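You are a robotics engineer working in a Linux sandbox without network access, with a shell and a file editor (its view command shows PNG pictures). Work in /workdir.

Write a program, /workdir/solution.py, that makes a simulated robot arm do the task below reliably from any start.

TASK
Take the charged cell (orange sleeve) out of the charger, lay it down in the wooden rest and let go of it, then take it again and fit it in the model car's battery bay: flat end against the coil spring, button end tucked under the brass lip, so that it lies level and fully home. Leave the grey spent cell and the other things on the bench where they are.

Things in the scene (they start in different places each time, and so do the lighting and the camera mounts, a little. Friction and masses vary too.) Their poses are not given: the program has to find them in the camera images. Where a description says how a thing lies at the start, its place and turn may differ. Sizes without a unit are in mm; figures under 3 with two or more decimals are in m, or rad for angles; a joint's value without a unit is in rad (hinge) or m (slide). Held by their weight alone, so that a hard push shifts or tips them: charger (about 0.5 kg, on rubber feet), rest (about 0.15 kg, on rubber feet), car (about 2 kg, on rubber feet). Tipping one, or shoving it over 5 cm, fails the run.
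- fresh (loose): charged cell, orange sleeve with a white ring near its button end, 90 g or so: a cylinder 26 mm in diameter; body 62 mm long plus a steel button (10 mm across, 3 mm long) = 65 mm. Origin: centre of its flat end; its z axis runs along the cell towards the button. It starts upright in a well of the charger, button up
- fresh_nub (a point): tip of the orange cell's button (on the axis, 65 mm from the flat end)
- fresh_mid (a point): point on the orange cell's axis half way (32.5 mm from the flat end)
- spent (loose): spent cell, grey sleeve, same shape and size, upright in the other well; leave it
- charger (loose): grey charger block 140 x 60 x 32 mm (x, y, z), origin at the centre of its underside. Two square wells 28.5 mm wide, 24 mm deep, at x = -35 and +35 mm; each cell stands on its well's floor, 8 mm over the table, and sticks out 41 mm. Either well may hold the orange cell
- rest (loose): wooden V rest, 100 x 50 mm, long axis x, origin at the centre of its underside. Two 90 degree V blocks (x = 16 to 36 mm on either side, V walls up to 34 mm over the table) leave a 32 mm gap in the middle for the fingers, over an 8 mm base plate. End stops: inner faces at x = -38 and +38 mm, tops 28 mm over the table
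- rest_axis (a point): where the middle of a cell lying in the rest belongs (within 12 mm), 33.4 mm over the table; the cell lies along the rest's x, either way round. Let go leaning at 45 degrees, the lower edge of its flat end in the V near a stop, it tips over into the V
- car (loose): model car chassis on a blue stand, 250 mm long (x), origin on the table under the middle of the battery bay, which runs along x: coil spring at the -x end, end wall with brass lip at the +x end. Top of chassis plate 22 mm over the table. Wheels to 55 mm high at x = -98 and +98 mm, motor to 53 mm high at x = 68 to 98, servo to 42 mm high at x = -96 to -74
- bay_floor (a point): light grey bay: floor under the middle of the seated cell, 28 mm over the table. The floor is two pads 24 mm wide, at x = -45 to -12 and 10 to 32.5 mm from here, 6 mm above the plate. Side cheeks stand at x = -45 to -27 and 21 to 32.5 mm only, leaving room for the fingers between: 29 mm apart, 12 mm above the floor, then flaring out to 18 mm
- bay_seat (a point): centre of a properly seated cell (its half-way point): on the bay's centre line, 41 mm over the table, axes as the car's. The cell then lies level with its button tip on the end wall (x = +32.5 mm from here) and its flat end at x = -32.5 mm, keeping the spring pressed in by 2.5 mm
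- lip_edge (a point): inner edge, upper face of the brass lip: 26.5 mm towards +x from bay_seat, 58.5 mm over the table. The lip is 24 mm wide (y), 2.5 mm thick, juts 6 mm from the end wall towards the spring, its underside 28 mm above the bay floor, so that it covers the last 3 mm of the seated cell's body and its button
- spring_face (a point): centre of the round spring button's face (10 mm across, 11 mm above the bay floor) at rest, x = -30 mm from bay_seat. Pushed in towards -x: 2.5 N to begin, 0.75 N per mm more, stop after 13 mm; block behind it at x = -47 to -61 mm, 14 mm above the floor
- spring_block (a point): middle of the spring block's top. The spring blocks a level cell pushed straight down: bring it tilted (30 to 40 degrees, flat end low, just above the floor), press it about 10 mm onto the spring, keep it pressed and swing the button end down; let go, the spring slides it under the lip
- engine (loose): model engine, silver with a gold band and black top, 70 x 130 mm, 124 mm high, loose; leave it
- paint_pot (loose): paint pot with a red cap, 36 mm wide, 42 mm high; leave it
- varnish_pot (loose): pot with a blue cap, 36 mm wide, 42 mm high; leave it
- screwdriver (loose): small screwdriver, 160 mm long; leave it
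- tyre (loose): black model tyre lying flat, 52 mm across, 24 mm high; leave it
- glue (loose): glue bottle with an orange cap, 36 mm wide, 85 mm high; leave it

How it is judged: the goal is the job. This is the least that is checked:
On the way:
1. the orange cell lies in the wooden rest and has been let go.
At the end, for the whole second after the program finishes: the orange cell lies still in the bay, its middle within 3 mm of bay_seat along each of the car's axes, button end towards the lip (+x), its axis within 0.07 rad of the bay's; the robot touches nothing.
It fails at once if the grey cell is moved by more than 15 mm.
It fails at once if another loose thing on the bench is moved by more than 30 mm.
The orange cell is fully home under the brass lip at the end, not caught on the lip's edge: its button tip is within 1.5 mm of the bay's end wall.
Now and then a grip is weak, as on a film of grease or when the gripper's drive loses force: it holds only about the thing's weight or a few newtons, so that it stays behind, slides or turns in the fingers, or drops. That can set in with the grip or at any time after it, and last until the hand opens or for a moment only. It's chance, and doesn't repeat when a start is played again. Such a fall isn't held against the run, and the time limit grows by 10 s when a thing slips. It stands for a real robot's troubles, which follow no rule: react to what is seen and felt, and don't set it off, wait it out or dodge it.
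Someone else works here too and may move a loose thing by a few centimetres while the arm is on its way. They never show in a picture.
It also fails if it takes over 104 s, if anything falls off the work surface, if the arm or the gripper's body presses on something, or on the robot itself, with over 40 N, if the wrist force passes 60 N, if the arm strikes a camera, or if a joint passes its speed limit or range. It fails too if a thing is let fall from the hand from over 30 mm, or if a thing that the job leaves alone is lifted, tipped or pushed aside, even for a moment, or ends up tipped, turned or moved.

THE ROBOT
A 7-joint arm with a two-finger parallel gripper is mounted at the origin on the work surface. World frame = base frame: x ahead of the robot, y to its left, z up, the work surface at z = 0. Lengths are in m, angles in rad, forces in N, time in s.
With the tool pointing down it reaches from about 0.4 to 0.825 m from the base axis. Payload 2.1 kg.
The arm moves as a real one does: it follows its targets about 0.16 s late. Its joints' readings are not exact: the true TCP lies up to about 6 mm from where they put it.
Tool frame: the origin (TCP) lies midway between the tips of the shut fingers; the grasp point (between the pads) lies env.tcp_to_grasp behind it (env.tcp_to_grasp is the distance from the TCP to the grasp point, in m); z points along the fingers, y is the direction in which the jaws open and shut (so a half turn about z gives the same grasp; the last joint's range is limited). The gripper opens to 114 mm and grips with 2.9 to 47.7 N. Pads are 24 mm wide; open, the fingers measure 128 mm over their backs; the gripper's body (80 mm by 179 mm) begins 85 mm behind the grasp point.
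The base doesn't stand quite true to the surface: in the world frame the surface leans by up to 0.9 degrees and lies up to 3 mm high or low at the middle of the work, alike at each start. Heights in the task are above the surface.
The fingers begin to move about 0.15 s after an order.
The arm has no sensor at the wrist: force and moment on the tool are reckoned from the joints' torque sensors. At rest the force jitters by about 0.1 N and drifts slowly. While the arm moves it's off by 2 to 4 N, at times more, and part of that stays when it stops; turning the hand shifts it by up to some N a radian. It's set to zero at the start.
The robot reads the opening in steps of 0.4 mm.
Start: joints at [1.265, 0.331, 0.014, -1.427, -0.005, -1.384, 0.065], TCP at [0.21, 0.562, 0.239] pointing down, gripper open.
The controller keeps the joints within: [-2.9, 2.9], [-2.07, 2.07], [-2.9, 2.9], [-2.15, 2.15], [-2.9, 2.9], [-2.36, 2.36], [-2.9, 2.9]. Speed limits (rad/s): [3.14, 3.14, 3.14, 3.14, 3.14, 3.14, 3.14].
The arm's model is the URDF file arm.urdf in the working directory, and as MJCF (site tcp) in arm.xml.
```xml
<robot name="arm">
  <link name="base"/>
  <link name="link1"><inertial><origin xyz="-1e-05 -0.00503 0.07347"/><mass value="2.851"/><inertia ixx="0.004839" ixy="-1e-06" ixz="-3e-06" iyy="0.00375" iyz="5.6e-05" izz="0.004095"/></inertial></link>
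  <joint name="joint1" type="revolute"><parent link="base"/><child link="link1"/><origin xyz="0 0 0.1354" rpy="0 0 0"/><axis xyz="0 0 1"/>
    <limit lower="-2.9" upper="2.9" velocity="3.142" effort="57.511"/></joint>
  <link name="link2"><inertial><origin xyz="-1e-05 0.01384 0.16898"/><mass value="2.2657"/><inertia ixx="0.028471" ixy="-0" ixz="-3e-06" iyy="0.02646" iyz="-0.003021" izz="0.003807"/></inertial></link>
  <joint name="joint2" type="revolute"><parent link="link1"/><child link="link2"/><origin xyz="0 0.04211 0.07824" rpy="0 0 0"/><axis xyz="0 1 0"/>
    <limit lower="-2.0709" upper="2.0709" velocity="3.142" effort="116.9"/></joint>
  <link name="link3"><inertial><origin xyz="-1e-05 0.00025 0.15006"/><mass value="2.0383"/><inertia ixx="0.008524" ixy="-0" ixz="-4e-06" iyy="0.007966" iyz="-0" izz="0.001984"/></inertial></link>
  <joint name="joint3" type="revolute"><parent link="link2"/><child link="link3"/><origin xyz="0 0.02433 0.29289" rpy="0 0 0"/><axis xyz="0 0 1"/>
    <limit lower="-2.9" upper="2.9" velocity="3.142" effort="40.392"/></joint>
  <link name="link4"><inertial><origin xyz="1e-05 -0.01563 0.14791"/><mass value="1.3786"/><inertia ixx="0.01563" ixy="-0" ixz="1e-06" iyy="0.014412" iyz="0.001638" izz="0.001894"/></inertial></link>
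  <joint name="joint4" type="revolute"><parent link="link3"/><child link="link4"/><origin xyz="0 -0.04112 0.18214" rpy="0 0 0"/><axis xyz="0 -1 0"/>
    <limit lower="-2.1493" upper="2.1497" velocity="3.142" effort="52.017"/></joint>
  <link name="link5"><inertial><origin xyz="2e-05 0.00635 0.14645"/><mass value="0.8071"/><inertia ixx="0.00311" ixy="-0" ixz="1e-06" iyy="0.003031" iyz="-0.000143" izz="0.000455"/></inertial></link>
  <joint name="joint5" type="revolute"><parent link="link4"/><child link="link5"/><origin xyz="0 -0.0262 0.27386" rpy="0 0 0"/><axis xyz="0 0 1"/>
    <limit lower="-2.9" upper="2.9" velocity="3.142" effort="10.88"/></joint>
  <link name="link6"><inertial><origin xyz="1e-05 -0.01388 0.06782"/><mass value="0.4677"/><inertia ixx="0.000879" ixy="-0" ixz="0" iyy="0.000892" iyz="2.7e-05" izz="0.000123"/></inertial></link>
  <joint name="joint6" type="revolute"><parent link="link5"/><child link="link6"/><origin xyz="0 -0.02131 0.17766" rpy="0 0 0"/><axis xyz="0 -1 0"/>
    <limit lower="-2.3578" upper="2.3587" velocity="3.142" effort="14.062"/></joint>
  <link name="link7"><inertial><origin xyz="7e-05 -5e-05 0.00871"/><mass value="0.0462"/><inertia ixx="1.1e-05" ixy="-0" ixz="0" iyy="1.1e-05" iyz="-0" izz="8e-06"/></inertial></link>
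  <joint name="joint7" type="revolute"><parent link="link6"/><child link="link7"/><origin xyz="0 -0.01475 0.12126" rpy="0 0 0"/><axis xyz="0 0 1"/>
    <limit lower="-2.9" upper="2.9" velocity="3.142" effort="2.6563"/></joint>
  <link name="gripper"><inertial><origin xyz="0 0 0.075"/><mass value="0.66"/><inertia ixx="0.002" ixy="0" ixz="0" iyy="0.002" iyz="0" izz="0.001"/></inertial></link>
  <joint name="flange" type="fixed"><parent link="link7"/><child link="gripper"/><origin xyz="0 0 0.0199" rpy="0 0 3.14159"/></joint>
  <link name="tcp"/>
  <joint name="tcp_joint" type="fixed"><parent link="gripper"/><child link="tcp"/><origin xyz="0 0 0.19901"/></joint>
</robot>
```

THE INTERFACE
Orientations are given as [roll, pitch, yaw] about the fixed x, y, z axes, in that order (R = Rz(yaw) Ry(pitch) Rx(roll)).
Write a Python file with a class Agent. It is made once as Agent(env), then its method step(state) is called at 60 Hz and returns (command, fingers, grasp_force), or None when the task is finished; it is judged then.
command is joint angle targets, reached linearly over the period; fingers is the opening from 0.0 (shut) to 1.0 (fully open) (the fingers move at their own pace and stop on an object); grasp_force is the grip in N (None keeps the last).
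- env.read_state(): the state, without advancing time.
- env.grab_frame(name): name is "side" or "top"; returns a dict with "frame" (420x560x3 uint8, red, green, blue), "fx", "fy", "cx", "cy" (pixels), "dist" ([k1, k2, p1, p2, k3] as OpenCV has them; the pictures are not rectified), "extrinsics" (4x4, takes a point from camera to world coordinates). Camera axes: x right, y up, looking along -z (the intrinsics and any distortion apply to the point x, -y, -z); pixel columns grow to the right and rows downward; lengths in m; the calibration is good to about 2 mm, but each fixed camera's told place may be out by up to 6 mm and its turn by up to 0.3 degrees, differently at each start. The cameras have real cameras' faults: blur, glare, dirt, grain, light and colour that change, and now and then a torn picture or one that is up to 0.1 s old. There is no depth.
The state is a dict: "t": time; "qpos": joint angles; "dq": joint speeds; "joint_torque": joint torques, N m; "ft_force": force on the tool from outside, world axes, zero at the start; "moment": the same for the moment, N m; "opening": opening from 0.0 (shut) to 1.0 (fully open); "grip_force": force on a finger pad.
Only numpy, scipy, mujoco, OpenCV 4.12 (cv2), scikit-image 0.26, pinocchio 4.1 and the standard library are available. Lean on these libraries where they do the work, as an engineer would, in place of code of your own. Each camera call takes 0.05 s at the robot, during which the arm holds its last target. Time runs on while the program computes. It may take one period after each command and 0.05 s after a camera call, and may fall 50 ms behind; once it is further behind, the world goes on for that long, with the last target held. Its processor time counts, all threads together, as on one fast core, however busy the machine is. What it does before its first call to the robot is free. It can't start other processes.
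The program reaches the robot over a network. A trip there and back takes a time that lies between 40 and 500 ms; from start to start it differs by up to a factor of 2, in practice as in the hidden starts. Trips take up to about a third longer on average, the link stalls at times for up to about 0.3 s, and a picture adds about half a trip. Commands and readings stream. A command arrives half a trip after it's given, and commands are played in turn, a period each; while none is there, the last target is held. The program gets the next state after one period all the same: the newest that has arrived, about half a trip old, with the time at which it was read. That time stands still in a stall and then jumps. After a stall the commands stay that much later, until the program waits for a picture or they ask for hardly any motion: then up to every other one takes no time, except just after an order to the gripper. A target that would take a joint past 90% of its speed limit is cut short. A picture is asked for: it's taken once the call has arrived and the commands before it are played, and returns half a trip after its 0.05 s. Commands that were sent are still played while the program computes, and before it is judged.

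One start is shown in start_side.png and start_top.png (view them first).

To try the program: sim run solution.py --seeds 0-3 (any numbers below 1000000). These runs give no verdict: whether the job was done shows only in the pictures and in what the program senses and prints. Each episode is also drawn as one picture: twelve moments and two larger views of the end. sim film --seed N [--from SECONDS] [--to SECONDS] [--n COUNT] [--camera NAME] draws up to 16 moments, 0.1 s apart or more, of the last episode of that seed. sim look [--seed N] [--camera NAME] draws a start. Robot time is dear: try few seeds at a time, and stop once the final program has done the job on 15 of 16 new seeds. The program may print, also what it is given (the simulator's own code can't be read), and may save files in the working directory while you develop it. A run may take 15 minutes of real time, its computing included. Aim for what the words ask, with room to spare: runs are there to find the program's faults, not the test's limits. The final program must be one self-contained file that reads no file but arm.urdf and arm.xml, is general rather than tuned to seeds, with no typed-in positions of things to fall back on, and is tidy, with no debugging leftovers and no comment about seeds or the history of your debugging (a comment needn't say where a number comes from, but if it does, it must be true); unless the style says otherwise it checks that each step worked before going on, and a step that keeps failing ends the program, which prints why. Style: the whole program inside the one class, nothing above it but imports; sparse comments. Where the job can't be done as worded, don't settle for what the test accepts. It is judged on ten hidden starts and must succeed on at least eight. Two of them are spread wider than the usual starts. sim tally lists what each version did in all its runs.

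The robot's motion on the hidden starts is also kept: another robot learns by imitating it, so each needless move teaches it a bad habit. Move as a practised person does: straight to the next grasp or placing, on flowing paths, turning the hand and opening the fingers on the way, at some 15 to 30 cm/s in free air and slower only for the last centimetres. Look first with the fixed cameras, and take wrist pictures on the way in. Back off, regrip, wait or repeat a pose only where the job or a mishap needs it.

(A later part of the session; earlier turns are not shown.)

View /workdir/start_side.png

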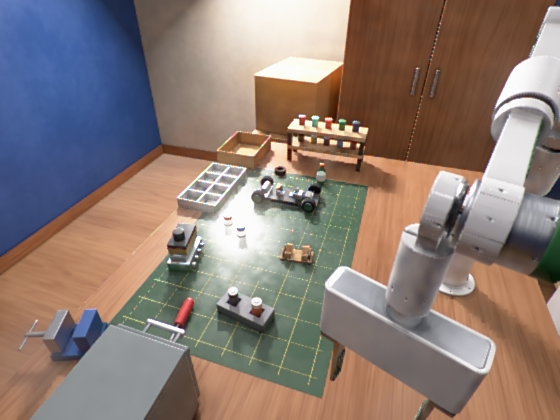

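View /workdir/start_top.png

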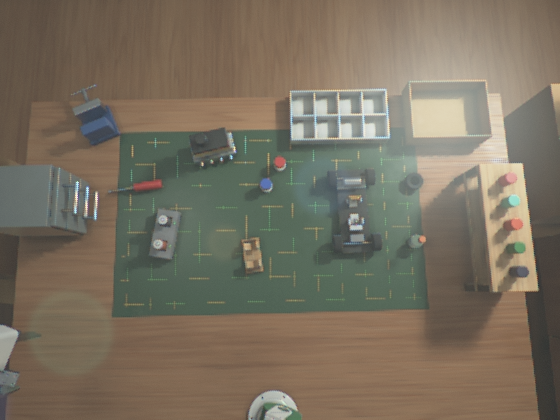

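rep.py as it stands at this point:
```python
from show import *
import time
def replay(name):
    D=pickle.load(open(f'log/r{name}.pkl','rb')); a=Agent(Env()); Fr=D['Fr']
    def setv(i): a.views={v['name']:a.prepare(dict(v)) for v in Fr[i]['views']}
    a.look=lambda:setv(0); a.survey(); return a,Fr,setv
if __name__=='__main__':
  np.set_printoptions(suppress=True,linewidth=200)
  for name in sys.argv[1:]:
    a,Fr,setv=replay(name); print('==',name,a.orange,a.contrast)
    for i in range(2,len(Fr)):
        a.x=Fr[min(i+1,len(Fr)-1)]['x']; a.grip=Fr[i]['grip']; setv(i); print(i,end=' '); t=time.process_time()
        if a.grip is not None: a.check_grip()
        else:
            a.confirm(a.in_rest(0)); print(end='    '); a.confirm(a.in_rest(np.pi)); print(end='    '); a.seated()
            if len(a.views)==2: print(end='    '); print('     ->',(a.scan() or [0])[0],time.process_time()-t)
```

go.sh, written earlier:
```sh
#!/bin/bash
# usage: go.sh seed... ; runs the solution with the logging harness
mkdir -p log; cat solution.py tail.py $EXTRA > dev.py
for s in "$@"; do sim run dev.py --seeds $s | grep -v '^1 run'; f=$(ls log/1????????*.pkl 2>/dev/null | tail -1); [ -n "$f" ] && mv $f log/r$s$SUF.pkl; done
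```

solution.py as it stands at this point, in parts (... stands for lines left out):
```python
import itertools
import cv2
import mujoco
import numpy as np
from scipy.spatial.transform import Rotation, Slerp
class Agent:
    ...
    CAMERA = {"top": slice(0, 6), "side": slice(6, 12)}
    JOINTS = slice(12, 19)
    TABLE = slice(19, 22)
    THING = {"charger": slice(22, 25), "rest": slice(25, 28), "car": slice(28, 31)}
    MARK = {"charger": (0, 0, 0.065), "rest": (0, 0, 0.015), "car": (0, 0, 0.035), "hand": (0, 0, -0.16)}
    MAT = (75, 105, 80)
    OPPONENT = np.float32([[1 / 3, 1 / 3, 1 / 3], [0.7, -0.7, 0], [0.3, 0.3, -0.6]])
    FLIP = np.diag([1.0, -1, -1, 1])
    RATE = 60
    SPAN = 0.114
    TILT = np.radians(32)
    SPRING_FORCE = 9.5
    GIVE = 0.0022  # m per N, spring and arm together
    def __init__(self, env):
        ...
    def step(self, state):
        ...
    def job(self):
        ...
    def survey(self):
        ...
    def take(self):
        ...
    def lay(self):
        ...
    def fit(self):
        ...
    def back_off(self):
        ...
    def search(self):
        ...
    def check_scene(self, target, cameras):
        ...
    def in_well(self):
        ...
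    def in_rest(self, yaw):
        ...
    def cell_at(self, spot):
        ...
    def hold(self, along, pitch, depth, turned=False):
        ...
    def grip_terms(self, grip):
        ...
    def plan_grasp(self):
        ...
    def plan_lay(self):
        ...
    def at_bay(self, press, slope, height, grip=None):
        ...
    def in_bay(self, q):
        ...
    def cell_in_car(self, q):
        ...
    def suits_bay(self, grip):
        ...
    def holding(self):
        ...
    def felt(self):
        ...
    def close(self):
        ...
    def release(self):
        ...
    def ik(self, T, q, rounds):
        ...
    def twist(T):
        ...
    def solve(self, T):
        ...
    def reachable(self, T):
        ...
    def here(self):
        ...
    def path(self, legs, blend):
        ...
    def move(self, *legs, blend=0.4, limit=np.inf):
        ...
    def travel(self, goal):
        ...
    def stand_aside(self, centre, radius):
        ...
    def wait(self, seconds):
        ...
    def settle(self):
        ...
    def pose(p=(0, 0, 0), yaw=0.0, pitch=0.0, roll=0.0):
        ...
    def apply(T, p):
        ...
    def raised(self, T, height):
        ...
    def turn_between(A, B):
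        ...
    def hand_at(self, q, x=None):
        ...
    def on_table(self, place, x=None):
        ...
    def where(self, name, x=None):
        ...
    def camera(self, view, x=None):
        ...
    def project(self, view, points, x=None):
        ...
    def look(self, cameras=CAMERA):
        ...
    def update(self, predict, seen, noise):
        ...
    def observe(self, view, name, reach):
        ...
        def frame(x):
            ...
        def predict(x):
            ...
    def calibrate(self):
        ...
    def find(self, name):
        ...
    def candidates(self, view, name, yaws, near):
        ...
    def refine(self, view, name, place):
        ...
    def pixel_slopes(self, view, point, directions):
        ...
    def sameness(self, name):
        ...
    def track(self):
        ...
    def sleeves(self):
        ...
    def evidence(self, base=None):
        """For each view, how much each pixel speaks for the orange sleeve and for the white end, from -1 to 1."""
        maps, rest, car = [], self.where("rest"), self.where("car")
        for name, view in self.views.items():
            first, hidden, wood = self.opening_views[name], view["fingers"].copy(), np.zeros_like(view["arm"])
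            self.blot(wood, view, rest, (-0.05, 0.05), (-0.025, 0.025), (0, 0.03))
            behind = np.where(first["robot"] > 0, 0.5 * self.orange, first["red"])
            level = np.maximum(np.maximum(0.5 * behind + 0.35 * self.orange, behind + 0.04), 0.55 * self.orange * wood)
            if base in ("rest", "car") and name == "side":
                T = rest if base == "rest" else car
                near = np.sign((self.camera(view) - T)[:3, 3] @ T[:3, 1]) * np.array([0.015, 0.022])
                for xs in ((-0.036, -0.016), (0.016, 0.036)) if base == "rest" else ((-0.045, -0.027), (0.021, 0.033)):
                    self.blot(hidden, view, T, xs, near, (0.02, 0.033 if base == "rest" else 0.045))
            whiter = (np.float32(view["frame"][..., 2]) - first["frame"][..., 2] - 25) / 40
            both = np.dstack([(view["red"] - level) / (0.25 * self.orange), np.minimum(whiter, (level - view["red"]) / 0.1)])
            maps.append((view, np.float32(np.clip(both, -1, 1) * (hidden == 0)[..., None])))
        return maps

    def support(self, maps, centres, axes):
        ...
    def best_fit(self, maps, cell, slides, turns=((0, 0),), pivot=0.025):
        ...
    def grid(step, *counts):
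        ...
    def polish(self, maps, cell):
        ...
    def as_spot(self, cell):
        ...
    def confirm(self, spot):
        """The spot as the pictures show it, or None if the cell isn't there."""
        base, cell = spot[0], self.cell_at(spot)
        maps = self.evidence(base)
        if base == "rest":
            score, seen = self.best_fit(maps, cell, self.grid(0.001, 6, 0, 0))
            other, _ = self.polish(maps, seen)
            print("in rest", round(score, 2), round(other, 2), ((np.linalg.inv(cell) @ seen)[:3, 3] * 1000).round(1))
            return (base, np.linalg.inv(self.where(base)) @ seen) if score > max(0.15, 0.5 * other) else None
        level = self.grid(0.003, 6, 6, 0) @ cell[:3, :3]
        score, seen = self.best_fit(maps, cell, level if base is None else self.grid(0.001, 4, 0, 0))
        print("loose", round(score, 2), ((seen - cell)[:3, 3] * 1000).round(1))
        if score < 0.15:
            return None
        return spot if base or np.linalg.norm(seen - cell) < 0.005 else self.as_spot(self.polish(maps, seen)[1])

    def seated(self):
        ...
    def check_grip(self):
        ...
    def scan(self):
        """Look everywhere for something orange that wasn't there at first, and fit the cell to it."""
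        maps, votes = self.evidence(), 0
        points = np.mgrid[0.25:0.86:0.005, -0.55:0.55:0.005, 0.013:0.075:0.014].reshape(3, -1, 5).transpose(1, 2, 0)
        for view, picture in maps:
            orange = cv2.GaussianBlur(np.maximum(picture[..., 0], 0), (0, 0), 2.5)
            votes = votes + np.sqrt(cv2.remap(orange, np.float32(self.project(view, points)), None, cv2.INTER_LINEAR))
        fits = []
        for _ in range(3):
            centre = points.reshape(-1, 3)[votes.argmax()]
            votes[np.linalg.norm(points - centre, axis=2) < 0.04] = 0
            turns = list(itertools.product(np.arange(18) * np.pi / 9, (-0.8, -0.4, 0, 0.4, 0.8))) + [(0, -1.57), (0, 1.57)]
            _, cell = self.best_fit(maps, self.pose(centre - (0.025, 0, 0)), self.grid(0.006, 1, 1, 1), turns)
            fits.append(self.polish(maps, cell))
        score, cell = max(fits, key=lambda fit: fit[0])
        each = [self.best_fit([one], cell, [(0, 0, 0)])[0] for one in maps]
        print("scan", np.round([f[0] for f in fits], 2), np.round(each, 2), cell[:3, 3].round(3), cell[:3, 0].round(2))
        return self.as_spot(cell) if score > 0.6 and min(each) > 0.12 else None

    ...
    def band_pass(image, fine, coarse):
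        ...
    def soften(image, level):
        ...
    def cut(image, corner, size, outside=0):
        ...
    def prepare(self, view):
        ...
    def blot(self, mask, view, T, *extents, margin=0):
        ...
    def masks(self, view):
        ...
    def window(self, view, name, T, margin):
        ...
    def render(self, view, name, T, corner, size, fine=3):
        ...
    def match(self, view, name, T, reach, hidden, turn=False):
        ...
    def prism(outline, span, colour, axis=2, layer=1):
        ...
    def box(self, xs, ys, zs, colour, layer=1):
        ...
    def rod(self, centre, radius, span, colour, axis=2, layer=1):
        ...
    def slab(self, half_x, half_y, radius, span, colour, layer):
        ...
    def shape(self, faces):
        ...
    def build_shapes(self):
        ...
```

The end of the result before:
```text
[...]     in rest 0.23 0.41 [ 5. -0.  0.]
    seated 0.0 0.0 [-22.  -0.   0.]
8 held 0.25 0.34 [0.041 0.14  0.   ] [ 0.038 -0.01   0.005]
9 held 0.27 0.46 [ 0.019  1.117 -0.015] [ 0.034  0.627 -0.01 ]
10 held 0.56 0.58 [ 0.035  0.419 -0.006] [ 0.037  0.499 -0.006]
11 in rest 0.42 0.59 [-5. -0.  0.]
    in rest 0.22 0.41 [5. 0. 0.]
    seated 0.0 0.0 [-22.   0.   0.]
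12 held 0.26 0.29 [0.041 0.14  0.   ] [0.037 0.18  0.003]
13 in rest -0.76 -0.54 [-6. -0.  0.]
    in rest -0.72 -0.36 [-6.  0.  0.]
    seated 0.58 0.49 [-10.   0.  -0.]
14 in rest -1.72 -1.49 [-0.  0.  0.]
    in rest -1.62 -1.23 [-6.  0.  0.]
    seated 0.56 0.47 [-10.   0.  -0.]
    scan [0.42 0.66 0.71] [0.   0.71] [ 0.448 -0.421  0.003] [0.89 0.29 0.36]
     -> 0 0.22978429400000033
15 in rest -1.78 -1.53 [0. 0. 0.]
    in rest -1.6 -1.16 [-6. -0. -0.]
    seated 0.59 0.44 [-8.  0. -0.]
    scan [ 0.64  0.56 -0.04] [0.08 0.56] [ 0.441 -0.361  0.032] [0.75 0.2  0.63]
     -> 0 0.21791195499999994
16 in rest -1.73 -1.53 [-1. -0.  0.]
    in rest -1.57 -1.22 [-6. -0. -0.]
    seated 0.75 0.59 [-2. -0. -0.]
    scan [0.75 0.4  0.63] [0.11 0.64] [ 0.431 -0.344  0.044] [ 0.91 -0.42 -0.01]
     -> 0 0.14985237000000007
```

```bash
cd /workdir; export OMP_NUM_THREADS=1 OPENBLAS_NUM_THREADS=1; cat > ev.py <<'E'
from rep import *
cols=[]
for spec in sys.argv[1:]:
    name,idx=spec.split(':'); a,Fr,setv=replay(name)
    for i in map(int,idx.split(',')):
        i%=len(Fr); a.x=Fr[min(i+1,len(Fr)-1)]['x']; g=Fr[i]['grip']; setv(i); v=a.views['side']; sp=Fr[i]['spot']; base=None
        if g is not None: cell=a.hand_at(v['q'])@np.linalg.inv(g)
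        elif sp: cell=a.cell_at(sp); base=sp[0]
        else: cell=a.where('car')@a.pose((-.0325,0,.041)); base='car'
        m=a.evidence(base)[-1][1]; u=a.project(v,a.apply(cell,(.03,0,0))); z=5
        f=lambda im: cv2.warpAffine(im,np.array([[z,0,110-z*u[0]],[0,z,110-z*u[1]]]),(220,220),flags=cv2.INTER_CUBIC)
        th=np.linspace(0,6.28,20); P=np.array([(x,.013*np.cos(t),.013*np.sin(t)) for x in (0,.05) for t in th])
        h=cv2.convexHull(np.int32((a.project(v,a.apply(cell,P))-u)*z+110))
        A=f(v['frame'])[...,::-1].copy(); B=np.dstack([(f(m[...,0].copy())*120+128).clip(0,255).astype(np.uint8)]*3)
        cv2.polylines(B,[h],True,(0,0,255)); cols.append(np.vstack([A,B]))
while len(cols)%8: cols.append(cols[0]*0)
cv2.imwrite('o.png',np.vstack([np.hstack(cols[i:i+8]) for i in range(0,len(cols),8)]))
E
python ev.py 5:2,3,4,5 9:2,4,5,13
```

View /workdir/o.png

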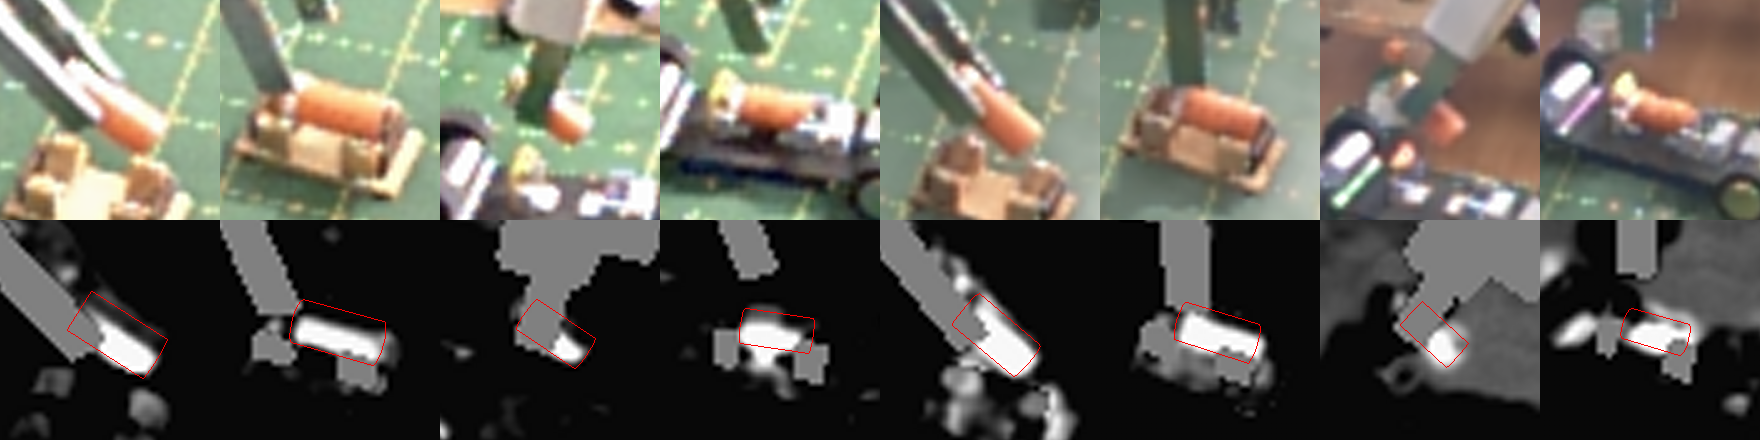

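```bash
cd /workdir; export OMP_NUM_THREADS=1 OPENBLAS_NUM_THREADS=1; cat > ed.py <<'E'
s=open('solution.py').read()
def rep(a,b):
    global s
    assert s.count(a)==1,(s.count(a),a)
    s=s.replace(a,b); open('solution.py','w').write(s)
E
python - <<'E'
from ed import *
rep('''            self.blot(wood, view, rest, (-0.05, 0.05), (-0.025, 0.025), (0, 0.03))
            behind = np.where(first["robot"] > 0, 0.5 * self.orange, first["red"])
            level = np.maximum(np.maximum(0.5 * behind + 0.35 * self.orange, behind + 0.04), 0.55 * self.orange * wood)
''','''            if self.reference["rest"] is not self.opening_views:
                self.blot(wood, view, rest, (-0.05, 0.05), (-0.025, 0.025), (0, 0.025))
            orange = self.orange * np.clip((262 - np.float32(view["frame"][..., 1])) / 150, 0.25, 1)  # highlights pale it
            behind = np.where((first["robot"] | wood) > 0, 0.4 * orange, first["red"])
            level = np.maximum(np.maximum(0.5 * behind + 0.35 * orange, behind + 0.05), 0.05)
''')
rep('''            fits.append(self.polish(maps, cell))
        score, cell = max(fits, key=lambda fit: fit[0])
        each = [self.best_fit([one], cell, [(0, 0, 0)])[0] for one in maps]
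''','''            score, cell = self.polish(maps, cell)
            each = [self.best_fit([one], cell, [(0, 0, 0)])[0] for one in maps]
            fits.append((score if min(each) > 0.12 else 0, cell))
        score, cell = max(fits, key=lambda fit: fit[0])
''')
rep("if score > 0.6 and min(each) > 0.12 else","if score > 0.6 else")
rep("max(0.15, 0.5 * other)","max(0.1, 0.4 * other)")
E
python rep.py 5 9 | grep -v "^    in rest" | head -32; ./go.sh 3 7 8 11
```

```text
== 5 0.6054917 -0.9061921
2 held 0.44 0.47 [ 0.044  1.215 -0.001] [0.047 1.065 0.007]
3 in rest 0.57 0.66 [-3.  0.  0.]
    seated -0.65 -0.81 [-22.   0.  -0.]
4 held 0.1 0.19 [0.039 0.349 0.   ] [ 0.03   0.839 -0.008]
5 in rest -0.48 -0.29 [-6.  0.  0.]
    seated 0.61 0.29 [0. 0. 0.]
== 9 0.49885195 -0.76973236
2 held 0.71 0.73 [ 0.044  1.305 -0.001] [ 0.048  1.385 -0.   ]
3 held 0.71 0.75 [ 0.044  1.305 -0.001] [ 0.049  1.345 -0.001]
4 in rest 0.72 0.78 [-5.  0.  0.]
    seated 0.0 0.0 [-22.   0.   0.]
5 held 0.28 0.38 [0.041 0.14  0.   ] [ 0.044  0.51  -0.005]
6 held 0.29 0.56 [ 0.021  1.257 -0.017] [ 0.041  0.287 -0.005]
7 in rest 0.73 0.77 [-5. -0.  0.]
    seated 0.0 0.0 [-22.  -0.   0.]
8 held 0.14 0.22 [0.041 0.14  0.   ] [ 0.041  0.55  -0.007]
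9 held 0.32 0.52 [ 0.019  1.117 -0.015] [ 0.035  0.587 -0.01 ]
10 held 0.6 0.63 [ 0.035  0.419 -0.006] [ 0.041  0.419 -0.006]
11 in rest 0.74 0.8 [-2. -0.  0.]
    seated 0.0 0.0 [-22.   0.   0.]
12 held 0.14 0.23 [0.041 0.14  0.   ] [ 0.04   0.59  -0.006]
13 in rest -0.23 -0.15 [ 5. -0.  0.]
    seated 0.67 0.58 [-10.   0.  -0.]
14 in rest -0.54 -0.26 [-0.  0.  0.]
    seated 0.66 0.57 [-10.   0.  -0.]
    scan [0.73 0.   0.44] [0.24 0.2 ] [ 0.354 -0.005 -0.009] [ 0.37 -0.71  0.6 ]
     -> None 0.14600094499999994
15 in rest -0.59 -0.17 [6. 0. 0.]
    seated 1.09 0.97 [-8.  0. -0.]
    scan [1.1  0.71 0.83] [0.24 0.59] [ 0.426 -0.349  0.047] [ 0.95 -0.31 -0.05]
     -> car 0.14141493300000008
seed 3: ran (34.48 s, 0.91 s of it while the program computed)
  peaks (forces smoothed over 0.04 s; joint_speed as a share of its limit): {'wrist_N': 19.63, 'joint_speed': 0.32}; upsets: ['rest was moved 25 mm at 2.9 s']
  printed:
    held 0.62 0.7 [ 4.400e-02  1.302e+00 -1.000e-03] [0.046 1.452 0.002]
    in rest 1.11 1.21 [-6. -0. -0.]
    held 0.44 0.47 [0.039 0.209 0.   ] [ 0.039  0.099 -0.001]
    press [ 8.3 -0.4  2.8] [10.5  5.1]
    down [10.6  0.1  2.5] [12.2 -5.2 -1.7]
    down [10.   0.3  7.2] [12.2 -6.  -1.9]
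    seated 0.73 0.54 [0. 0. 0.]
    The cell is home in the bay.
seed 3 drawn, picture: /workdir/pics/film_26_3.png
seed 7: ran (66.76 s, 1.94 s of it while the program computed)
  peaks (forces smoothed over 0.04 s; joint_speed as a share of its limit): {'wrist_N': 19.26, 'joint_speed': 0.41}
  printed:
    held 1.12 1.24 [ 4.400e-02  1.211e+00 -1.000e-03] [ 0.049  0.911 -0.002]
    in rest 0.36 0.38 [-2.  0.  0.]
    held 0.31 0.42 [0.035 0.14  0.   ] [ 0.041 -0.01  -0.007]
    press [9.3 1.8 5.8] [9.2 6. ]
    down [ 4.6  3.9 17.4] [10.8 -8.9  4.3]
    seated 0.16 0.51 [0. 0. 0.]
    26.8 s: the cell isn't home in the bay
    seated 0.15 0.51 [0. 0. 0.]
    in rest -0.85 -0.73 [6. 0. 0.]
    in rest -0.82 -0.65 [ 6.  0. -0.]
    scan [0 0 0] [0.   0.51] [ 0.531 -0.374 -0.002] [0.93 0.1  0.35]
    seated 0.92 1.17 [-2.  0.  0.]
    in rest -0.68 -0.44 [6. 0. 0.]
    in rest -0.71 -0.61 [-6.  0. -0.]
    scan [1.19 0.   0.  ] [ 0.52 -0.07] [ 0.506 -0.296  0.05 ] [ 0.98 -0.19  0.08]
    loose 0.54 [0. 0. 0.]
    37.0 s: the cell has slipped out of the fingers
    seated 0.18 0.51 [ 0.  0. -0.]
    in rest -0.89 -0.78 [6. 0. 0.]
    in rest -0.9 -0.7 [6. 0. 0.]
    scan [0 0 0] [-0.    0.52] [ 0.527 -0.358  0.005] [ 0.94 -0.34  0.08]
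    seated 0.97 1.19 [-2.  0.  0.]
    in rest -0.68 -0.45 [6. 0. 0.]
    in rest -0.71 -0.62 [-6.  0.  0.]
    scan [1.18 0.   0.  ] [ 0.51 -0.03] [ 0.507 -0.297  0.047] [ 0.97 -0.23  0.08]
    loose 0.55 [ 1.  -0.2  0.1]
    49.1 s: the cell has slipped out of the fingers
    seated 0.4 1.09 [-12.  -0.   0.]
    in rest -0.87 -0.7 [ 6.  0. -0.]
    in rest -0.87 -0.65 [5. 0. 0.]
    scan [1.31 0.77 0.94] [0.59 0.35] [ 0.493 -0.302  0.063] [ 0.99  0.16 -0.04]
    loose 1.0 [ 3.9 -0.7 -0.1]
    held -0.36 0.54 [0.034 0.14  0.   ] [ 0.016 -0.2    0.005]
    64.1 s: the cell has shifted too far in the fingers
    65.2 s: the rest is out of reach
    65.2 s: the rest is out of reach
    65.2 s: the rest is out of reach
    Giving up: too many steps have failed.
seed 7 drawn, picture: /workdir/pics/film_27_7.png
seed 8: ran (30.02 s, 0.68 s of it while the program computed)
  peaks (forces smoothed over 0.04 s; joint_speed as a share of its limit): {'wrist_N': 31.04, 'joint_speed': 0.36}; upsets: ['rest was moved 16 mm at 7.8 s']
  printed:
    held 0.69 0.69 [ 4.40e-02  1.22e+00 -1.00e-03] [ 4.40e-02  1.22e+00 -1.00e-03]
    in rest 0.55 0.62 [-6.  0.  0.]
    held 0.21 0.34 [0.039 0.14  0.   ] [ 0.054  0.22  -0.007]
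    press [10.5 -1.1 11.2] [-0.6  7.7]
    27.2 s: something is in the way
    28.5 s: the rest is out of reach
    28.5 s: the rest is out of reach
    28.5 s: the rest is out of reach
    28.5 s: the rest is out of reach
    28.5 s: the rest is out of reach
    28.5 s: the rest is out of reach
    Giving up: too many steps have failed.
seed 8 drawn, picture: /workdir/pics/film_28_8.png
seed 11: ran (29.42 s, 0.54 s of it while the program computed)
  peaks (forces smoothed over 0.04 s; joint_speed as a share of its limit): {'wrist_N': 20.86, 'joint_speed': 0.38}
  printed:
    held 0.08 0.15 [ 4.4e-02  1.3e+00 -1.0e-03] [ 0.04   1.83  -0.011]
    in rest 0.72 0.82 [-3.  0.  0.]
    held 0.5 0.51 [0.037 0.14  0.   ] [0.039 0.1   0.003]
    press [9.  0.9 8.5] [7.5 3.9]
    down [ 7.8  4.5 20.6] [ 7.1 -6.3  0.8]
    seated 0.64 0.3 [0. 0. 0.]
    The cell is home in the bay.
seed 11 drawn, picture: /workdir/pics/film_29_11.png
```

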